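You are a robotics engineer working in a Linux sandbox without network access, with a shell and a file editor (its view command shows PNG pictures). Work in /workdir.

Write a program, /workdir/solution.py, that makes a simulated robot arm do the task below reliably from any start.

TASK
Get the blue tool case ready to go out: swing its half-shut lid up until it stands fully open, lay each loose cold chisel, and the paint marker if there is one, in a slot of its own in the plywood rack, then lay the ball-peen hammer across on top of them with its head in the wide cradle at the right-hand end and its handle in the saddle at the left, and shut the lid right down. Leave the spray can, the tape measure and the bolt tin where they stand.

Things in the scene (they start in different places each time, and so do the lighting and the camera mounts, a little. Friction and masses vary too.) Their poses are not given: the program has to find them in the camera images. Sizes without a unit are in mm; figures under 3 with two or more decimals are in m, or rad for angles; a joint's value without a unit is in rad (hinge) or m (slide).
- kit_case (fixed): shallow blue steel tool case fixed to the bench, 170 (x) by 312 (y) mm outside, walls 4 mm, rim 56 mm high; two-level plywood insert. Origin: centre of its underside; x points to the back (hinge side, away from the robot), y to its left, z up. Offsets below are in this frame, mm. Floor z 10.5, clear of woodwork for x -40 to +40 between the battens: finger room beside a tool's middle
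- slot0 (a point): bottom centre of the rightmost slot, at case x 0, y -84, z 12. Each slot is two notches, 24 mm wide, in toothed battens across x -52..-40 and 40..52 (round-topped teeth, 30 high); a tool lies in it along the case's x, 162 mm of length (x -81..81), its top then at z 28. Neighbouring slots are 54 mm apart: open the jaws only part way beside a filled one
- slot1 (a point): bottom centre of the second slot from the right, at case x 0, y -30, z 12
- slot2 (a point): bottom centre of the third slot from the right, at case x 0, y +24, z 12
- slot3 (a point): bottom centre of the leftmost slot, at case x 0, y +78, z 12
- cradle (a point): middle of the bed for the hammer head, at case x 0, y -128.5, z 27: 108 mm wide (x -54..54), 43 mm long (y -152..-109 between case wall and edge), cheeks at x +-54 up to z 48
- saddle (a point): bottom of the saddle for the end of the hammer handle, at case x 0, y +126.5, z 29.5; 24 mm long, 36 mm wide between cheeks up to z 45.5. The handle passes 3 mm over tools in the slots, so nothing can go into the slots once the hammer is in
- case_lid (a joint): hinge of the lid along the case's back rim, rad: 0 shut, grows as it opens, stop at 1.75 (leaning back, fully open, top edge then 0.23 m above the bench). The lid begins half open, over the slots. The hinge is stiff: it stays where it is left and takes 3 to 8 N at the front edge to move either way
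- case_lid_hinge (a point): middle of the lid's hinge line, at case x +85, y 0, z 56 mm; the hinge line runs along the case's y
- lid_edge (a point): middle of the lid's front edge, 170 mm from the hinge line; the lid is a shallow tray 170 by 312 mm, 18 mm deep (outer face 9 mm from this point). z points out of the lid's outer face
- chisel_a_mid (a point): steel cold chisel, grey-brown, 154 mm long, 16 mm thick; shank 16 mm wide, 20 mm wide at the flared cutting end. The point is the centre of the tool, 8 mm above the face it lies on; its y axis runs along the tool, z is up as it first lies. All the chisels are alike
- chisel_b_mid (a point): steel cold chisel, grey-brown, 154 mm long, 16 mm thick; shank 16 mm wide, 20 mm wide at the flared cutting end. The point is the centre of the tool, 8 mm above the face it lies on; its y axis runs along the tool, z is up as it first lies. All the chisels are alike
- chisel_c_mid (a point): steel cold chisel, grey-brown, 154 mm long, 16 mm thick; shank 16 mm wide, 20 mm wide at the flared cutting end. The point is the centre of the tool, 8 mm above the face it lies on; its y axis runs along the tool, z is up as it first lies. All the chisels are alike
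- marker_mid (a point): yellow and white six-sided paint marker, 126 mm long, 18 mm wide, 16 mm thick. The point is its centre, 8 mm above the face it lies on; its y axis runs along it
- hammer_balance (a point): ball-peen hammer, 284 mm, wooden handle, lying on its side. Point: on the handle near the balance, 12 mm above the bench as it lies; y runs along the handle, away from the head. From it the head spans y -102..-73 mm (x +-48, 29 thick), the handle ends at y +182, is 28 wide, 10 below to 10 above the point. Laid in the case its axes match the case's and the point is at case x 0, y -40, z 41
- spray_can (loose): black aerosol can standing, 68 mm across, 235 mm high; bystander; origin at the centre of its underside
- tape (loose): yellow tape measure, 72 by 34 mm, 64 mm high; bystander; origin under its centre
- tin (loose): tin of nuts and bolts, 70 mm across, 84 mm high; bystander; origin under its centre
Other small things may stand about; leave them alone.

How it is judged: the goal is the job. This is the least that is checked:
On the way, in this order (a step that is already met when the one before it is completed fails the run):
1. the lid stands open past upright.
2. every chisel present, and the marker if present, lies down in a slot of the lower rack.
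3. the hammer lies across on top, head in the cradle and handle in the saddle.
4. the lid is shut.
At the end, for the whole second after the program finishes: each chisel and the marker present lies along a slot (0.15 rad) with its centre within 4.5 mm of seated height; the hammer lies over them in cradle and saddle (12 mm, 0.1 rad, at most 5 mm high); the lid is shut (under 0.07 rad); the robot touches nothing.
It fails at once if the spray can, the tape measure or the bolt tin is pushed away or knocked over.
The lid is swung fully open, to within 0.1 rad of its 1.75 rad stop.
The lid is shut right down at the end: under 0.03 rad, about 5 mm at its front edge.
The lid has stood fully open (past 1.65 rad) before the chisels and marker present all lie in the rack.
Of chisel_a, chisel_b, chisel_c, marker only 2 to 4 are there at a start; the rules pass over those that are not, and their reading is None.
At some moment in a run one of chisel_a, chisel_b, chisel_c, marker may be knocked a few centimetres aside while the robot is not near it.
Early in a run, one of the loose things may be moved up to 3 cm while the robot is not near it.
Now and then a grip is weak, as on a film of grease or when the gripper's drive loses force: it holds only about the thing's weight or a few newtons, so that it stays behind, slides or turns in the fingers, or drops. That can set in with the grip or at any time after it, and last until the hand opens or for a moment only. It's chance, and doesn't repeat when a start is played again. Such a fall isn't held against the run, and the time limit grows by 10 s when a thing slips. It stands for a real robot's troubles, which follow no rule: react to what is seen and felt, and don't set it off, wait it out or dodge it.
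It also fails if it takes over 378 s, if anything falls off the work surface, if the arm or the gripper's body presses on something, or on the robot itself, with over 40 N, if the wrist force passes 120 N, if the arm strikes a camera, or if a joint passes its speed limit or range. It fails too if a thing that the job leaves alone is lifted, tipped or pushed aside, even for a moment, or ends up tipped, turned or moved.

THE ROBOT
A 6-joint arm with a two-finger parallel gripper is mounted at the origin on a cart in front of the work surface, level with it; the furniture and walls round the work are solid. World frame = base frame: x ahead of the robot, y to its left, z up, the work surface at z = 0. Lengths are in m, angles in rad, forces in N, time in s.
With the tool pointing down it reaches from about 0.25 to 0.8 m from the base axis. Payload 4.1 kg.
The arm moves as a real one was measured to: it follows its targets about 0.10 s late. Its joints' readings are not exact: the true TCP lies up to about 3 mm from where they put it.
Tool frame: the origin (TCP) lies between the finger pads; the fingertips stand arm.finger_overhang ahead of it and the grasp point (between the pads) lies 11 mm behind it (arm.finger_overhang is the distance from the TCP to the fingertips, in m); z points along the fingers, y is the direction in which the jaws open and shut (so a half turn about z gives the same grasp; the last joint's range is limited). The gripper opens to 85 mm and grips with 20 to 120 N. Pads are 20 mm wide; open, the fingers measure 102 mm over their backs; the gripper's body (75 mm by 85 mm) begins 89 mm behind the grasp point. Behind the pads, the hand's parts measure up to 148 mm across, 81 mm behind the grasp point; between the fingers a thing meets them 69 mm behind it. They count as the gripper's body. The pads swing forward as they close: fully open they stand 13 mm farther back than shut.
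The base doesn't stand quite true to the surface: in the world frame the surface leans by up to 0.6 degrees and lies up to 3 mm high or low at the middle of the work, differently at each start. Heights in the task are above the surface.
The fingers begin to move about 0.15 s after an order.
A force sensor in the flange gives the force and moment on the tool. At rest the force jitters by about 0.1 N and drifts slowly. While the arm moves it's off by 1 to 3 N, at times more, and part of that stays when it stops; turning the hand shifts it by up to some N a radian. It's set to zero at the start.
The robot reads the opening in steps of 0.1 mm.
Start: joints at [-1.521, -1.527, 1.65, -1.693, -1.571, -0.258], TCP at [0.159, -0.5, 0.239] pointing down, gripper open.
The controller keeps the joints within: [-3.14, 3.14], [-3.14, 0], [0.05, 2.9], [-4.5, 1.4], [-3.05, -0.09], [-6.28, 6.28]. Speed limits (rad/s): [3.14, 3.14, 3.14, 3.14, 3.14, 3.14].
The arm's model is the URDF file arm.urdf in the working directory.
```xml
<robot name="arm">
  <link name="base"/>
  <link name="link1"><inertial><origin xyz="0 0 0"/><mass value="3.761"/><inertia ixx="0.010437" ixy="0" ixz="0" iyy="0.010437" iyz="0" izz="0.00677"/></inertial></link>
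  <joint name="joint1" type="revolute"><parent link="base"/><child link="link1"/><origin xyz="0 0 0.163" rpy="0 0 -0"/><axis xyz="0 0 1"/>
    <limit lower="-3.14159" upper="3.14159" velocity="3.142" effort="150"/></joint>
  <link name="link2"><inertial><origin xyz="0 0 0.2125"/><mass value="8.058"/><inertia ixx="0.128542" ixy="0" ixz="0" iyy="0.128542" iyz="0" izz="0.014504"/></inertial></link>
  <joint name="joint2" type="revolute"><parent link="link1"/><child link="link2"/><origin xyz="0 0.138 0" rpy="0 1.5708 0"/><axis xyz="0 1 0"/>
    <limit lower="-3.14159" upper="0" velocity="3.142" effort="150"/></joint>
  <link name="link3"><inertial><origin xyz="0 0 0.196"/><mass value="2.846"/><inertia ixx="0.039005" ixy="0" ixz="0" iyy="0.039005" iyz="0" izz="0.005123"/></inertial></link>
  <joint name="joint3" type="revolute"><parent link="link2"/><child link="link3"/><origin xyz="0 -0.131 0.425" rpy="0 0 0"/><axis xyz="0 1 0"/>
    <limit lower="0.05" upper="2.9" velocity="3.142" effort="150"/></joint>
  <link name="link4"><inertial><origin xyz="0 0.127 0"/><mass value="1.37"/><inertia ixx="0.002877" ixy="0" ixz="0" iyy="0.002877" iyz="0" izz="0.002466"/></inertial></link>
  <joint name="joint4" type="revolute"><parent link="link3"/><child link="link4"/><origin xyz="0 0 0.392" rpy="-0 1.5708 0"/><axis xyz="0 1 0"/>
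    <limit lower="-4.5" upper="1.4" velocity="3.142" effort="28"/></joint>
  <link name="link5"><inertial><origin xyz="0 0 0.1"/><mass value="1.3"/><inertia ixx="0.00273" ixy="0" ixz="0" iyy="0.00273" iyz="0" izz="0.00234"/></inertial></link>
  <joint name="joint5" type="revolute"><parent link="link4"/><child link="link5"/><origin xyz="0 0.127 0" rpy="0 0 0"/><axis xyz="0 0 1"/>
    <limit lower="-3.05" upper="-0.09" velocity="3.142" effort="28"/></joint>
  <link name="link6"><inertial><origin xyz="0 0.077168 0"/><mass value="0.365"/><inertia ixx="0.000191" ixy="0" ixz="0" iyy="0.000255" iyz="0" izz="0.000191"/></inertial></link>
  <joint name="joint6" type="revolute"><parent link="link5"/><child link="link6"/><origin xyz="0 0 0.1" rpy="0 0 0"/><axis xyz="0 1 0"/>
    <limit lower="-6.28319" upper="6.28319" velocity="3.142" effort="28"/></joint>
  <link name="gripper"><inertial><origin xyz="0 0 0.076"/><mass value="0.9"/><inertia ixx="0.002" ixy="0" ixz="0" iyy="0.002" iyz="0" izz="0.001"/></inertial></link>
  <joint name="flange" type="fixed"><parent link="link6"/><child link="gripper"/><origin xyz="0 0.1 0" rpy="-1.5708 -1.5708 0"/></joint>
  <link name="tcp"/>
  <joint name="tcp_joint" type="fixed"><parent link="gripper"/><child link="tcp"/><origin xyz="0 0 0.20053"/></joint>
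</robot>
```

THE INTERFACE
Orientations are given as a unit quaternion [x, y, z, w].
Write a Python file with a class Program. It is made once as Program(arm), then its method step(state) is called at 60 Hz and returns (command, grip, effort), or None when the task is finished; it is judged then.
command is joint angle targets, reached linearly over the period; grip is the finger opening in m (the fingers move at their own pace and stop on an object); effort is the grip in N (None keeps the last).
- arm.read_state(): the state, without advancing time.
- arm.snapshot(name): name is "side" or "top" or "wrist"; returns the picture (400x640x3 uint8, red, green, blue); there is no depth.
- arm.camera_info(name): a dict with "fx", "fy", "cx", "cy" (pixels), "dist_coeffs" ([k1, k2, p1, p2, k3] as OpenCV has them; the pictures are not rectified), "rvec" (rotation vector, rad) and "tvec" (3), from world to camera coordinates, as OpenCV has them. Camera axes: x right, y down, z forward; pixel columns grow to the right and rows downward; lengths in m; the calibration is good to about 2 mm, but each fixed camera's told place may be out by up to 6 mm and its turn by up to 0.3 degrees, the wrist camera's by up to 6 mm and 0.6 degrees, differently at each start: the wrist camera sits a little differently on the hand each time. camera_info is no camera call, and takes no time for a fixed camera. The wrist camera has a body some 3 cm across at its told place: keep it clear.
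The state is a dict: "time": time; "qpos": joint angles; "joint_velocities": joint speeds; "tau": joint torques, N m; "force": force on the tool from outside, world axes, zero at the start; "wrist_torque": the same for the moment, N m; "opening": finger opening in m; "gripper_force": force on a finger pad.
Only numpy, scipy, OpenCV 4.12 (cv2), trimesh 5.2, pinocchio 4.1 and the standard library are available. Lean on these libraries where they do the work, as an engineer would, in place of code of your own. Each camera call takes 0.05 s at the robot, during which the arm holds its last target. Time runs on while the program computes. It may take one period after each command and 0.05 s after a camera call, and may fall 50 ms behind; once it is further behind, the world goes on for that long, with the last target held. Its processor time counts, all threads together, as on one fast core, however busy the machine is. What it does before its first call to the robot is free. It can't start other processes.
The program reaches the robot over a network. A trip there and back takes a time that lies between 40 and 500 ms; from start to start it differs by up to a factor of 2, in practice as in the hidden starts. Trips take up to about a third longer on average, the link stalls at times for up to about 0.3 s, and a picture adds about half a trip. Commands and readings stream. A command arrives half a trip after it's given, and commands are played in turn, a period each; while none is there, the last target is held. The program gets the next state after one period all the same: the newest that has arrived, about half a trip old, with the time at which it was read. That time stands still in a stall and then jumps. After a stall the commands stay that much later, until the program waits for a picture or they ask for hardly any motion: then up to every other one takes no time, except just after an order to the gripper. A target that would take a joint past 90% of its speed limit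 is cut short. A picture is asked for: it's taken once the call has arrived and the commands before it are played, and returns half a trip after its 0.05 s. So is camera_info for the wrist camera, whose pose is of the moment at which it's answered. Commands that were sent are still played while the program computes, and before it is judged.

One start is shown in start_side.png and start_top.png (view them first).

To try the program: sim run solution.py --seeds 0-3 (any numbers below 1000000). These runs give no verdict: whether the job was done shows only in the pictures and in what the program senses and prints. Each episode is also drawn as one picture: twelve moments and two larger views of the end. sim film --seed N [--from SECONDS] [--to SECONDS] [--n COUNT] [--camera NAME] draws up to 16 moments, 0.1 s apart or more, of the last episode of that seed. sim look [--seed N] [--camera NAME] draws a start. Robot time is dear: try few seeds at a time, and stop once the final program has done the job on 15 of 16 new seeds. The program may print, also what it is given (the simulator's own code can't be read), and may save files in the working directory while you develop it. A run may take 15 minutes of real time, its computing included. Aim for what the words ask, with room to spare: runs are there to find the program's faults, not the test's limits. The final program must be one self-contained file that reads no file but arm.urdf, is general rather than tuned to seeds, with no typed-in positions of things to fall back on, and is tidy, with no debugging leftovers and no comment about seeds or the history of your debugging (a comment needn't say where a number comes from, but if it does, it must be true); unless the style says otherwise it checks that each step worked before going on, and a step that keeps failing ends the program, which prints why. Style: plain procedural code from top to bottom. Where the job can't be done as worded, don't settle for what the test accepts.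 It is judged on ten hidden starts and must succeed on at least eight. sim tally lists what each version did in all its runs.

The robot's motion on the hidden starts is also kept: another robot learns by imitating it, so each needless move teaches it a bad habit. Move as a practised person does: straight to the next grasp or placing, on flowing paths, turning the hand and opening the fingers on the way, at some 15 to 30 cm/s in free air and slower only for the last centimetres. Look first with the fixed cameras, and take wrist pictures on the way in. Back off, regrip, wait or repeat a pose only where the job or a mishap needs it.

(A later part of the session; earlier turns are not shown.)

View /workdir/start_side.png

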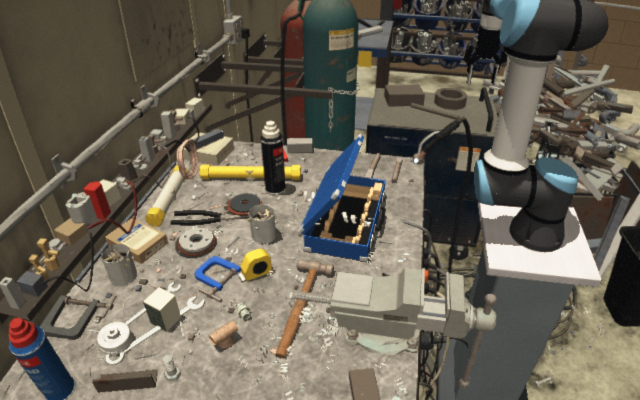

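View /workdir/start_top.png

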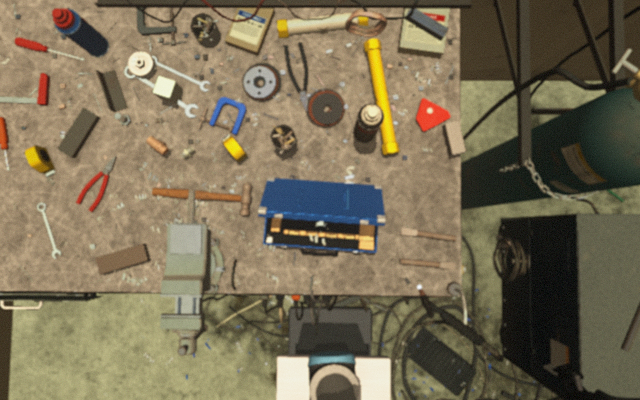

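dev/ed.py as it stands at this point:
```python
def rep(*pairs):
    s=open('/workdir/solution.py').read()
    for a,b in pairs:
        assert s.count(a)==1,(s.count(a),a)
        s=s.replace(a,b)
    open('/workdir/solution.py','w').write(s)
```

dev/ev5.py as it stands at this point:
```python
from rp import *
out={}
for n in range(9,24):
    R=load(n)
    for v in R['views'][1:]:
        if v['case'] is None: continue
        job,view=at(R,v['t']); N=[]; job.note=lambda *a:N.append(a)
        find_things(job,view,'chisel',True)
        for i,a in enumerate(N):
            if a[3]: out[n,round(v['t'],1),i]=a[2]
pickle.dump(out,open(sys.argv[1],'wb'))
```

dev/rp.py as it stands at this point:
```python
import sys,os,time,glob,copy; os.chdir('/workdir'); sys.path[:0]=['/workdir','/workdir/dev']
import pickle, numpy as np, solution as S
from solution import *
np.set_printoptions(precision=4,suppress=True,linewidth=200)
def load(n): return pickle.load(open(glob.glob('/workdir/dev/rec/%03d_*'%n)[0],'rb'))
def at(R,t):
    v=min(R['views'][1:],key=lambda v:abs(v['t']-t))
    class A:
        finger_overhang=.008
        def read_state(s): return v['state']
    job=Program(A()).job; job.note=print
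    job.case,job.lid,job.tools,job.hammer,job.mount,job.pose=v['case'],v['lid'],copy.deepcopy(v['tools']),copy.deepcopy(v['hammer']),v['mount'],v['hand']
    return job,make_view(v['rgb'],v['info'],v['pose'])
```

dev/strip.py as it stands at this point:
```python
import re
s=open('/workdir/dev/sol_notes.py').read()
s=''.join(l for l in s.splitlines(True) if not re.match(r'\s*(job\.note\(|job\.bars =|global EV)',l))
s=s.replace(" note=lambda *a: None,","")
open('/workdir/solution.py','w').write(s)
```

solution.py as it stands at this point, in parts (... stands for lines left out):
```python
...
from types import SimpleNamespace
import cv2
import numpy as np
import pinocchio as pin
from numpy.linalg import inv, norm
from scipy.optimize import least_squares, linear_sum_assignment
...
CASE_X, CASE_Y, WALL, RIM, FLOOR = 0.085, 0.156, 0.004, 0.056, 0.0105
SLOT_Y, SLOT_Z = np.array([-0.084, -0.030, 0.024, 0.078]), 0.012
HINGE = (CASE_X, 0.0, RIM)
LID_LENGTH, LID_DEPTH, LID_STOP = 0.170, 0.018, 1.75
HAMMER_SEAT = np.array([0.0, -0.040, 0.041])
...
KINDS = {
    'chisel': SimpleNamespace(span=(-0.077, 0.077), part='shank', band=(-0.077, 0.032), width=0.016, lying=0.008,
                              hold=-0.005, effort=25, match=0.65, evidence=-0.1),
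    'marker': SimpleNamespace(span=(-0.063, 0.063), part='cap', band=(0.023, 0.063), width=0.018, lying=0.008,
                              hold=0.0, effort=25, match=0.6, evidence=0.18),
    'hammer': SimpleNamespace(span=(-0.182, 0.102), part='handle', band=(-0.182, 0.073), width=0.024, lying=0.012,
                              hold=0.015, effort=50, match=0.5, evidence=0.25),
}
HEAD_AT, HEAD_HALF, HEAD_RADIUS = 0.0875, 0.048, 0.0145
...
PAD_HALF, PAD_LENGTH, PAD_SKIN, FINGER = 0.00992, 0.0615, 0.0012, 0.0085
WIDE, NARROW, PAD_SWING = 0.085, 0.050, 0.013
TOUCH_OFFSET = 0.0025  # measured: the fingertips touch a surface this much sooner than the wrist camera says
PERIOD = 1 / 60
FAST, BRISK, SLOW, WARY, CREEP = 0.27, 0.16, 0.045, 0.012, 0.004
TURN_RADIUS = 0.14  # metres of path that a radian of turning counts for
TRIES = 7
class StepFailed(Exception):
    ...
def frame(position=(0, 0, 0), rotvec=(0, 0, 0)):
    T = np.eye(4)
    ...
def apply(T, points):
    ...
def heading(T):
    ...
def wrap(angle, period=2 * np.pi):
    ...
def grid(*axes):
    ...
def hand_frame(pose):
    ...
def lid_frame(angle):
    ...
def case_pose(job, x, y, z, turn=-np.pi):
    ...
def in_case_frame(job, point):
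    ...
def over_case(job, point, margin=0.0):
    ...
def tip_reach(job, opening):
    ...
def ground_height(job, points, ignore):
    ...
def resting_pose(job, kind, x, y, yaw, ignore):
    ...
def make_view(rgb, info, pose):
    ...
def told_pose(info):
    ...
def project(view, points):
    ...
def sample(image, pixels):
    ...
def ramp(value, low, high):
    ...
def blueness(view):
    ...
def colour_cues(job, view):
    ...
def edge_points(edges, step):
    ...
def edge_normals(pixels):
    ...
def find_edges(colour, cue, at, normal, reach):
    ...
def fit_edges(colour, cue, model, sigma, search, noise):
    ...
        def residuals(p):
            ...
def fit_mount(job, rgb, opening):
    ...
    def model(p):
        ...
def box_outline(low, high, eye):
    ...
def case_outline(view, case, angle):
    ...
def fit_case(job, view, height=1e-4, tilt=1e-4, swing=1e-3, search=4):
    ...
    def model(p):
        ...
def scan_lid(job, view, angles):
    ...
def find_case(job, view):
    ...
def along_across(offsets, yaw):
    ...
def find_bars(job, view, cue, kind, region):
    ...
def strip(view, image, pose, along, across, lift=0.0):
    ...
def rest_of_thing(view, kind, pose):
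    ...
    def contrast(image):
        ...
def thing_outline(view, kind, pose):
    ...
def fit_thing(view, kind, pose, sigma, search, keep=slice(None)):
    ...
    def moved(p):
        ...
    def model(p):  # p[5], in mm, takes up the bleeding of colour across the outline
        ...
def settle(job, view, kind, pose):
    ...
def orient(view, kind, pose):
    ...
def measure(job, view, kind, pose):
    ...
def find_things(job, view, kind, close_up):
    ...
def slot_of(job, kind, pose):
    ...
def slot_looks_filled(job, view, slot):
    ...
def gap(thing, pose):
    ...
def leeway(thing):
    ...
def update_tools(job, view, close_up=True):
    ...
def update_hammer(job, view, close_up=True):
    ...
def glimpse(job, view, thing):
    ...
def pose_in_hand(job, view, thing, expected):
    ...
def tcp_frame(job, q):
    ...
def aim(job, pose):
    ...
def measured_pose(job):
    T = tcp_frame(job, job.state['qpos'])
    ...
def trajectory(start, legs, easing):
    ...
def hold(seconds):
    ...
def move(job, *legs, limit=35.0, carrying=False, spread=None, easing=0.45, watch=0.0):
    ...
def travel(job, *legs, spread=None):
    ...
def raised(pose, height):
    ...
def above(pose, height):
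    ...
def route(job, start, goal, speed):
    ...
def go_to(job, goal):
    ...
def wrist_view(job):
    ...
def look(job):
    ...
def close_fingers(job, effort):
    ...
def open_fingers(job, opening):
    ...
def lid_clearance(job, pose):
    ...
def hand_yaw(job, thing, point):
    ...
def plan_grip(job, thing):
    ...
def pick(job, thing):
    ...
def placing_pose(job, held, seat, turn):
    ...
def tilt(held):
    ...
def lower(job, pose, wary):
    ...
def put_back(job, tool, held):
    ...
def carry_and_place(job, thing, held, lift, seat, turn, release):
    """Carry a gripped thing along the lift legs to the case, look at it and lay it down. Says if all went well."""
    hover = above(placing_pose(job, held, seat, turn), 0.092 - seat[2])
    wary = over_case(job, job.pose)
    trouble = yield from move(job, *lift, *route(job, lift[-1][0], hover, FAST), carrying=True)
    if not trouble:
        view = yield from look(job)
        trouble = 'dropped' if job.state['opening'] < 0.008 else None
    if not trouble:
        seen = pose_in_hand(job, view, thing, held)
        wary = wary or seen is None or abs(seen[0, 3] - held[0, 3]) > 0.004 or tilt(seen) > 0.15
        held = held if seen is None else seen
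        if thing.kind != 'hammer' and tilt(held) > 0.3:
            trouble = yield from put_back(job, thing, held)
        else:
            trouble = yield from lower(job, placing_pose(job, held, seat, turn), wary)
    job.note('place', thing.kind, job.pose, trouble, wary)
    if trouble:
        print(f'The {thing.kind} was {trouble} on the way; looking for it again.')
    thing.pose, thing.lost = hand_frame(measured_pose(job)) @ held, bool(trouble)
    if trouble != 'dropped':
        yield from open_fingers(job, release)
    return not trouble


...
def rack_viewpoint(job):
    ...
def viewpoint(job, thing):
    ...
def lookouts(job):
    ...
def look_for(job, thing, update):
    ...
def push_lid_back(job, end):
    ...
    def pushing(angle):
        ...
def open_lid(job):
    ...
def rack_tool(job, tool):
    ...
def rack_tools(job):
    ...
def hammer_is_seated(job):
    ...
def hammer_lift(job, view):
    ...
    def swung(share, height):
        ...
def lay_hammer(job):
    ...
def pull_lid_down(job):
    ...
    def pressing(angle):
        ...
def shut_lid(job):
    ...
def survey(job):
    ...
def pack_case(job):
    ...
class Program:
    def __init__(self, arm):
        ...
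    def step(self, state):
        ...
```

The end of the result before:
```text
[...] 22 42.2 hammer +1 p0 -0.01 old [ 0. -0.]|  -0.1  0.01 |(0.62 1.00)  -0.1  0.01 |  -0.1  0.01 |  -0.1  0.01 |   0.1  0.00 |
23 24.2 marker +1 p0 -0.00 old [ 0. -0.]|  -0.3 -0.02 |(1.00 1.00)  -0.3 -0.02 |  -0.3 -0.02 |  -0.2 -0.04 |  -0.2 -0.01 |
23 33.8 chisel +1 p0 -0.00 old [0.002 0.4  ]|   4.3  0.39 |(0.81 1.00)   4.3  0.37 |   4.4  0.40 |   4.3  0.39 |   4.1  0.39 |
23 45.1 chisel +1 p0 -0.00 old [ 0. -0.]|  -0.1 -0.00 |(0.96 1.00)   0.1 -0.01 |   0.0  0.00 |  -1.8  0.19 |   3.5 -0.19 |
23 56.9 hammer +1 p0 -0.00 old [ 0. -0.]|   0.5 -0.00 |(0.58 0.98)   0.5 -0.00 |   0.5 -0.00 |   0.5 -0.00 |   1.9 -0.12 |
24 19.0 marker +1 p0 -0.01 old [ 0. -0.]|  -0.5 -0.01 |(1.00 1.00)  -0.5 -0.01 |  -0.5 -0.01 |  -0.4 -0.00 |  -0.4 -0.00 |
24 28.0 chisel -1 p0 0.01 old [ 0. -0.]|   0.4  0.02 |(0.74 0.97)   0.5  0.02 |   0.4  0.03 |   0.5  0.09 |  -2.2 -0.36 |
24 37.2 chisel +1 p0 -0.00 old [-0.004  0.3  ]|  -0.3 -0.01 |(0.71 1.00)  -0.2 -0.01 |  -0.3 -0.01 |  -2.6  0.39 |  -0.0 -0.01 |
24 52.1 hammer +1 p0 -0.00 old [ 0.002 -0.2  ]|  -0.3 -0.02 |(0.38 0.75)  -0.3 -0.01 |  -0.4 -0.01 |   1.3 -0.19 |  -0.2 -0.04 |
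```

```bash
cd /workdir/dev; python - <<'E'
from ed import rep
rep(("tilt(held) > 0.3:","tilt(held) > 0.25:"))
E
sed -i 's/range(9,24)/range(9,25)/' ev5.py; python ev5.py /tmp/b.pkl; python - <<'E'
import pickle,numpy as np
a,b=[pickle.load(open(f'/tmp/{x}.pkl','rb')) for x in 'ab']
print([k for k in a if k not in b],[k for k in b if k not in a and k[0]<24],[k for k in a if k in b and np.argmax(a[k])!=np.argmax(b[k])])
E
python - <<'E'
from rp import *
for n,t in ((24,44),(20,49.5),(19,60.5),(21,28.2),(17,41),(16,44.9),(16,32.5),(20,30.2)):
    job,v=at(load(n),t); print(n,t); find_things(job,v,'chisel',True)
E
cp ../solution.py sol_notes.py; python strip.py; cd ..;  awk 'length>120{print FILENAME": "FNR": "$0}' solution.py; sed -n 22,36p solution.py; sed -n 148,180p solution.py
```

```text
[(17, 37.5, 1)] [(16, 53.5, 0), (19, 57.2, 1)] []
24 44
chisel 0.96 [0.15, -0.12] True [-0.0006  0.0766  0.0193] -3.017
chisel 0.79 [-0.25, 0.15] True [-0.0004  0.0219  0.0212] 0.113
20 49.5
chisel 0.9 [0.45, -1.02] True [-0.0007  0.0237  0.0197] 3.062
19 60.5
chisel 0.93 [0.38, -0.03] True [0.0008 0.0772 0.0192] 3.054
chisel 0.92 [0.25, -0.88] True [0.0005 0.023  0.0199] 3.045
21 28.2
chisel 0.83 [0.32, -1.01] True [0.0024 0.0237 0.0198] -3.087
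17 41
chisel 0.99 [0.05, -0.93] True [0.0012 0.0228 0.02  ] -3.035
chisel 0.98 [0.17, -0.01] True [ 0.0009 -0.0316  0.0202] -3.035
16 44.9
chisel 0.97 [-0.4, 0.43] True [0.0018 0.0261 0.0217] -0.083
chisel 0.95 [0.45, -1.02] True [ 0.0003 -0.0284  0.0212] 3.099
16 32.5
chisel 0.87 [-0.78, 0.15] True [ 0.0069 -0.0574  0.0309] 0.401
chisel 0.68 [-0.12, -0.16] False [-0.0271 -0.0284  0.0457] 3.093
20 30.2
chisel 0.96 [-0.11, 0.09] True [-0.022  -0.1071  0.0457] -2.539
HAMMER_SEAT = np.array([0.0, -0.040, 0.041])

# The things to pack. A thing's x axis runs along it, towards the blade, the cap or the head.
# span: its extent; part, band, width: the name, extent and width of its coloured part;
# lying: the height of its axis above what it lies on; hold, effort: where along it to grip, and how hard;
# match, evidence: the least scores, for its coloured part and for the rest of it, that count as a sighting.
KINDS = {
    'chisel': SimpleNamespace(span=(-0.077, 0.077), part='shank', band=(-0.077, 0.032), width=0.016, lying=0.008,
                              hold=-0.005, effort=25, match=0.65, evidence=-0.1),
    'marker': SimpleNamespace(span=(-0.063, 0.063), part='cap', band=(0.023, 0.063), width=0.018, lying=0.008,
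                              hold=0.0, effort=25, match=0.6, evidence=0.18),
    'hammer': SimpleNamespace(span=(-0.182, 0.102), part='handle', band=(-0.182, 0.073), width=0.024, lying=0.012,
                              hold=0.015, effort=50, match=0.5, evidence=0.25),
}
HEAD_AT, HEAD_HALF, HEAD_RADIUS = 0.0875, 0.048, 0.0145
def project(view, points):
    local = (points - view.pose[:3, 3]) @ view.pose[:3, :3]
    n = local[..., :2] / np.maximum(local[..., 2:], 1e-3)
    r2 = np.minimum(n[..., :1] ** 2 + n[..., 1:] ** 2, 2.0)
    return n * (1 + view.k1 * r2) * view.focal + view.centre


def sample(image, pixels):
    """The image's values at an array of pixel positions; zero outside the picture."""
    rows = np.float32(pixels).reshape(len(pixels), -1, 2)
    return cv2.remap(image, rows, None, cv2.INTER_LINEAR).reshape(pixels.shape[:-1] + image.shape[2:])


def ramp(value, low, high):
    return np.clip((value - low) / (high - low), 0, 1)


def blueness(view):
    return np.log((view.rgb[..., 2] + 5) / (view.rgb[..., 0] + 5)).clip(0, 0.7)


def colour_cues(job, view):
    """How much each pixel looks like each kind or part. Colour ratios against the bench's are blind to shadows."""
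    if view.cues is None:
        log = np.log(cv2.GaussianBlur(view.rgb, (0, 0), 0.8) + 3)
        red, yellow, light = log[..., 0] - log[..., 1], log[..., 1] - log[..., 2], log[..., 1]
        around = grid(np.arange(-0.17, 0.13, 0.005), np.arange(-0.33, 0.5, 0.005), [0.0]).reshape(-1, 3)
        around = around[(abs(around[:, 1]) > CASE_Y + 0.02) | (around[:, 0] < -CASE_X - 0.03)]
        bench = sample(cv2.merge([red, yellow, light]), project(view, apply(job.case, around)))
        bench = bench[(bench[:, 2] > np.log(45)) & (abs(bench[:, 1] - 0.15) < 0.3)]
        if len(bench):
            red, yellow = red - float(np.median(bench[:, 0])), yellow - float(np.median(bench[:, 1]))
        lit = ramp(light, np.log(24), np.log(32))
```

```bash
cd /workdir; sim run solution.py --seeds 104-109
```

```text
seed 104: ran (44.71 s, 0.91 s of it while the program computed)
  peaks (forces smoothed over 0.04 s; joint_speed as a share of its limit): {'wrist_N': 31.31, 'joint_speed': 0.52}
  printed:
    Packed 2 tools and the hammer, and shut the lid.
seed 105: ran (44.33 s, 0.96 s of it while the program computed)
  peaks (forces smoothed over 0.04 s; joint_speed as a share of its limit): {'wrist_N': 28.41, 'joint_speed': 0.55}
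  printed:
    Packed 2 tools and the hammer, and shut the lid.
seed 106: ran (45.73 s, 1.03 s of it while the program computed)
  peaks (forces smoothed over 0.04 s; joint_speed as a share of its limit): {'wrist_N': 36.23, 'joint_speed': 0.55}
  printed:
    Packed 2 tools and the hammer, and shut the lid.
seed 107: ran (60.21 s, 1.5 s of it while the program computed)
  peaks (forces smoothed over 0.04 s; joint_speed as a share of its limit): {'wrist_N': 39.46, 'joint_speed': 0.54}
  printed:
    The chisel was dropped on the way; looking for it again.
    Packed 3 tools and the hammer, and shut the lid.
seed 108: ran (53.99 s, 1.27 s of it while the program computed)
  peaks (forces smoothed over 0.04 s; joint_speed as a share of its limit): {'wrist_N': 30.59, 'joint_speed': 0.5}
  printed:
    Packed 3 tools and the hammer, and shut the lid.
seed 109: ran (67.27 s, 1.79 s of it while the program computed)
  peaks (forces smoothed over 0.04 s; joint_speed as a share of its limit): {'wrist_N': 33.57, 'joint_speed': 0.54}
  printed:
    The chisel was dropped on the way; looking for it again.
    Packed 4 tools and the hammer, and shut the lid.
seed 104 drawn, picture: /workdir/pics/film_38_104.png
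seed 105 drawn, picture: /workdir/pics/film_38_105.png
seed 106 drawn, picture: /workdir/pics/film_38_106.png
seed 107 drawn, picture: /workdir/pics/film_38_107.png
seed 108 drawn, picture: /workdir/pics/film_38_108.png
seed 109 drawn, picture: /workdir/pics/film_38_109.png
6 run
```

```bash
cd /workdir; cat > dev/chk.py <<'E'
import sys,subprocess,re,cv2,numpy as np,glob,os
rows=[]
for a in sys.argv[1:]:
    s,T=a.split(':'); T=float(T)
    out=subprocess.run(f'sim film --seed {s} --from {T-7.0:.1f} --to {T-6.9:.1f} --n 1 --camera wrist',shell=True,capture_output=True,text=True).stdout
    w=cv2.imread(re.search(r'/\S+png',out).group(0))
    f=cv2.imread(max(glob.glob(f'pics/film_*_{s}.png'),key=os.path.getmtime))
    w=w[:, :w.shape[1]] ; ys,xs=np.where(w.sum(2)>0); w=w[:ys.max()+1,:xs.max()+1]
    w=cv2.resize(w,(533,400)); e=cv2.resize(f[675:,600:][60:400,80:520],(467,400))
    im=np.hstack([w,e]); cv2.putText(im,s,(5,390),0,1,(0,255,0),2); rows.append(im)
rows+=[rows[0]*0]*(len(rows)%2)
cv2.imwrite('dev/m.png',np.vstack([np.hstack(rows[i:i+2]) for i in range(0,len(rows),2)]))
E
python dev/chk.py 104:44.71 105:44.33 106:45.73 107:60.21 108:53.99 109:67.27
```

View /workdir/dev/m.png

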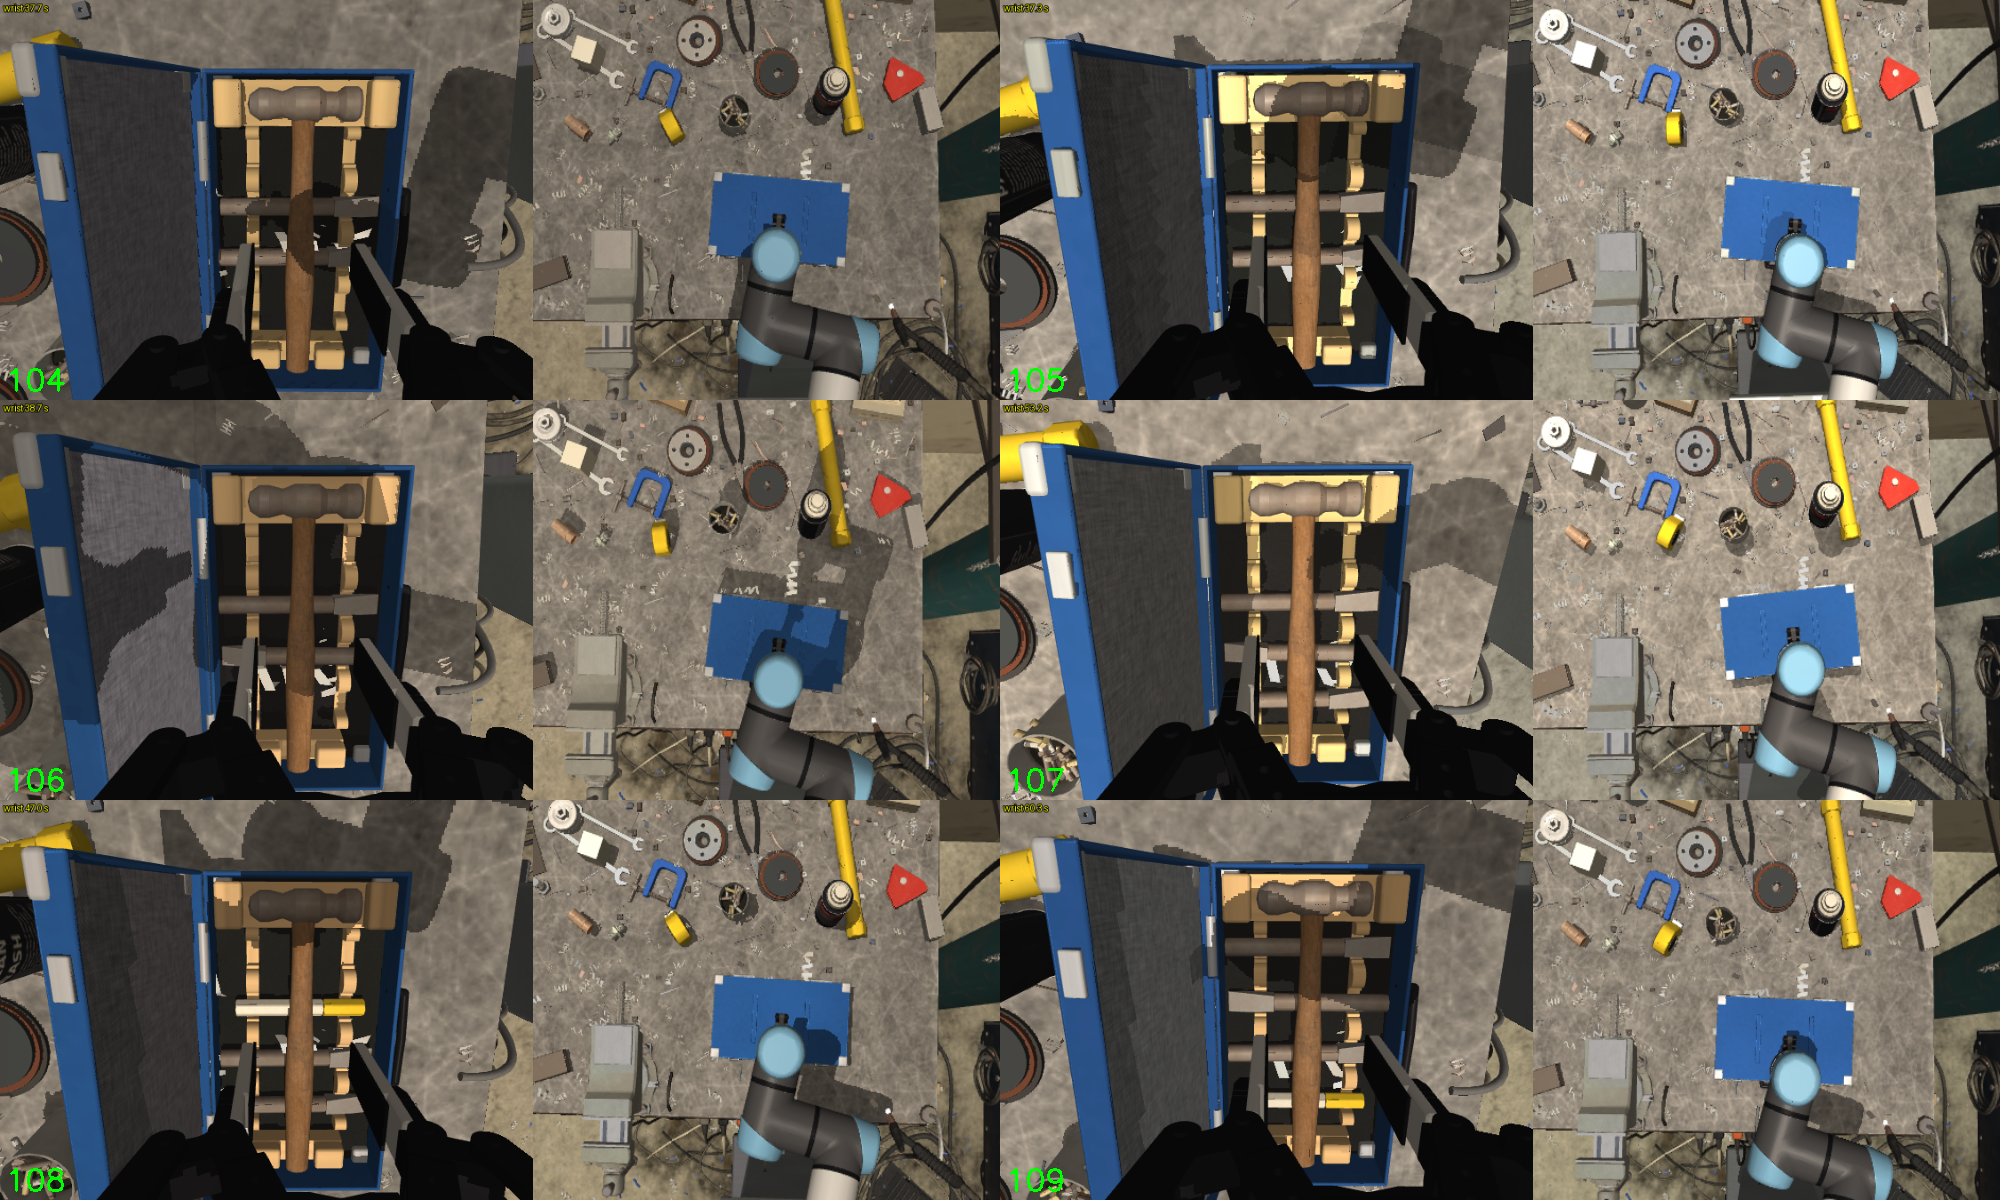

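```bash
cd /workdir; sim run solution.py --seeds 110-114
```

```text
seed 110: ran (56.52 s, 1.38 s of it while the program computed)
  peaks (forces smoothed over 0.04 s; joint_speed as a share of its limit): {'wrist_N': 31.72, 'joint_speed': 0.53}
  printed:
    Packed 3 tools and the hammer, and shut the lid.
seed 111: ran (54.97 s, 1.07 s of it while the program computed)
  peaks (forces smoothed over 0.04 s; joint_speed as a share of its limit): {'wrist_N': 33.43, 'joint_speed': 0.5}
  printed:
    Packed 3 tools and the hammer, and shut the lid.
seed 112: ran (65.66 s, 1.47 s of it while the program computed)
  peaks (forces smoothed over 0.04 s; joint_speed as a share of its limit): {'wrist_N': 30.95, 'joint_speed': 0.56}
  printed:
    Packed 4 tools and the hammer, and shut the lid.
seed 113: ran (53.44 s, 1.26 s of it while the program computed)
  peaks (forces smoothed over 0.04 s; joint_speed as a share of its limit): {'wrist_N': 27.64, 'joint_speed': 0.51}
  printed:
    Packed 3 tools and the hammer, and shut the lid.
seed 114: ran (46.75 s, 1.23 s of it while the program computed)
  peaks (forces smoothed over 0.04 s; joint_speed as a share of its limit): {'wrist_N': 30.65, 'joint_speed': 0.51}
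  printed:
    Packed 2 tools and the hammer, and shut the lid.
seed 110 drawn, picture: /workdir/pics/film_43_110.png
seed 111 drawn, picture: /workdir/pics/film_43_111.png
seed 112 drawn, picture: /workdir/pics/film_43_112.png
seed 113 drawn, picture: /workdir/pics/film_43_113.png
seed 114 drawn, picture: /workdir/pics/film_43_114.png
5 run
```

```bash
cd /workdir; sim run solution.py --seeds 115-119 | tee dev/last.txt; python dev/chk.py 110:56.52 111:54.97 112:65.66 113:53.44 114:46.75 $(sed -n 's/^seed \([0-9]*\): ran (\([0-9.]*\) s.*/\1:\2/p' dev/last.txt)
```

View /workdir/dev/m.png

```text
seed 115: ran (15.39 s, 0.23 s of it while the program computed)
  peaks (forces smoothed over 0.04 s; joint_speed as a share of its limit): {'wrist_N': 30.28, 'joint_speed': 0.45}
  printed:
    Giving up: the lid stays at 1.15 rad.
seed 116: ran (67.03 s, 1.64 s of it while the program computed)
  peaks (forces smoothed over 0.04 s; joint_speed as a share of its limit): {'wrist_N': 25.13, 'joint_speed': 0.58}
  printed:
    The chisel was dropped on the way; looking for it again.
    Packed 4 tools and the hammer, and shut the lid.
seed 117: ran (45.03 s, 0.92 s of it while the program computed)
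  peaks (forces smoothed over 0.04 s; joint_speed as a share of its limit): {'wrist_N': 32.52, 'joint_speed': 0.5}
  printed:
    Packed 2 tools and the hammer, and shut the lid.
seed 118: ran (56.9 s, 1.07 s of it while the program computed)
  peaks (forces smoothed over 0.04 s; joint_speed as a share of its limit): {'wrist_N': 32.17, 'joint_speed': 0.48}
  printed:
    Packed 3 tools and the hammer, and shut the lid.
seed 119: ran (48.24 s, 1.16 s of it while the program computed)
  peaks (forces smoothed over 0.04 s; joint_speed as a share of its limit): {'wrist_N': 27.27, 'joint_speed': 0.48}
  printed:
    Packed 2 tools and the hammer, and shut the lid.
seed 115 drawn, picture: /workdir/pics/film_48_115.png
seed 116 drawn, picture: /workdir/pics/film_48_116.png
seed 117 drawn, picture: /workdir/pics/film_48_117.png
seed 118 drawn, picture: /workdir/pics/film_48_118.png
seed 119 drawn, picture: /workdir/pics/film_48_119.png
5 run
```

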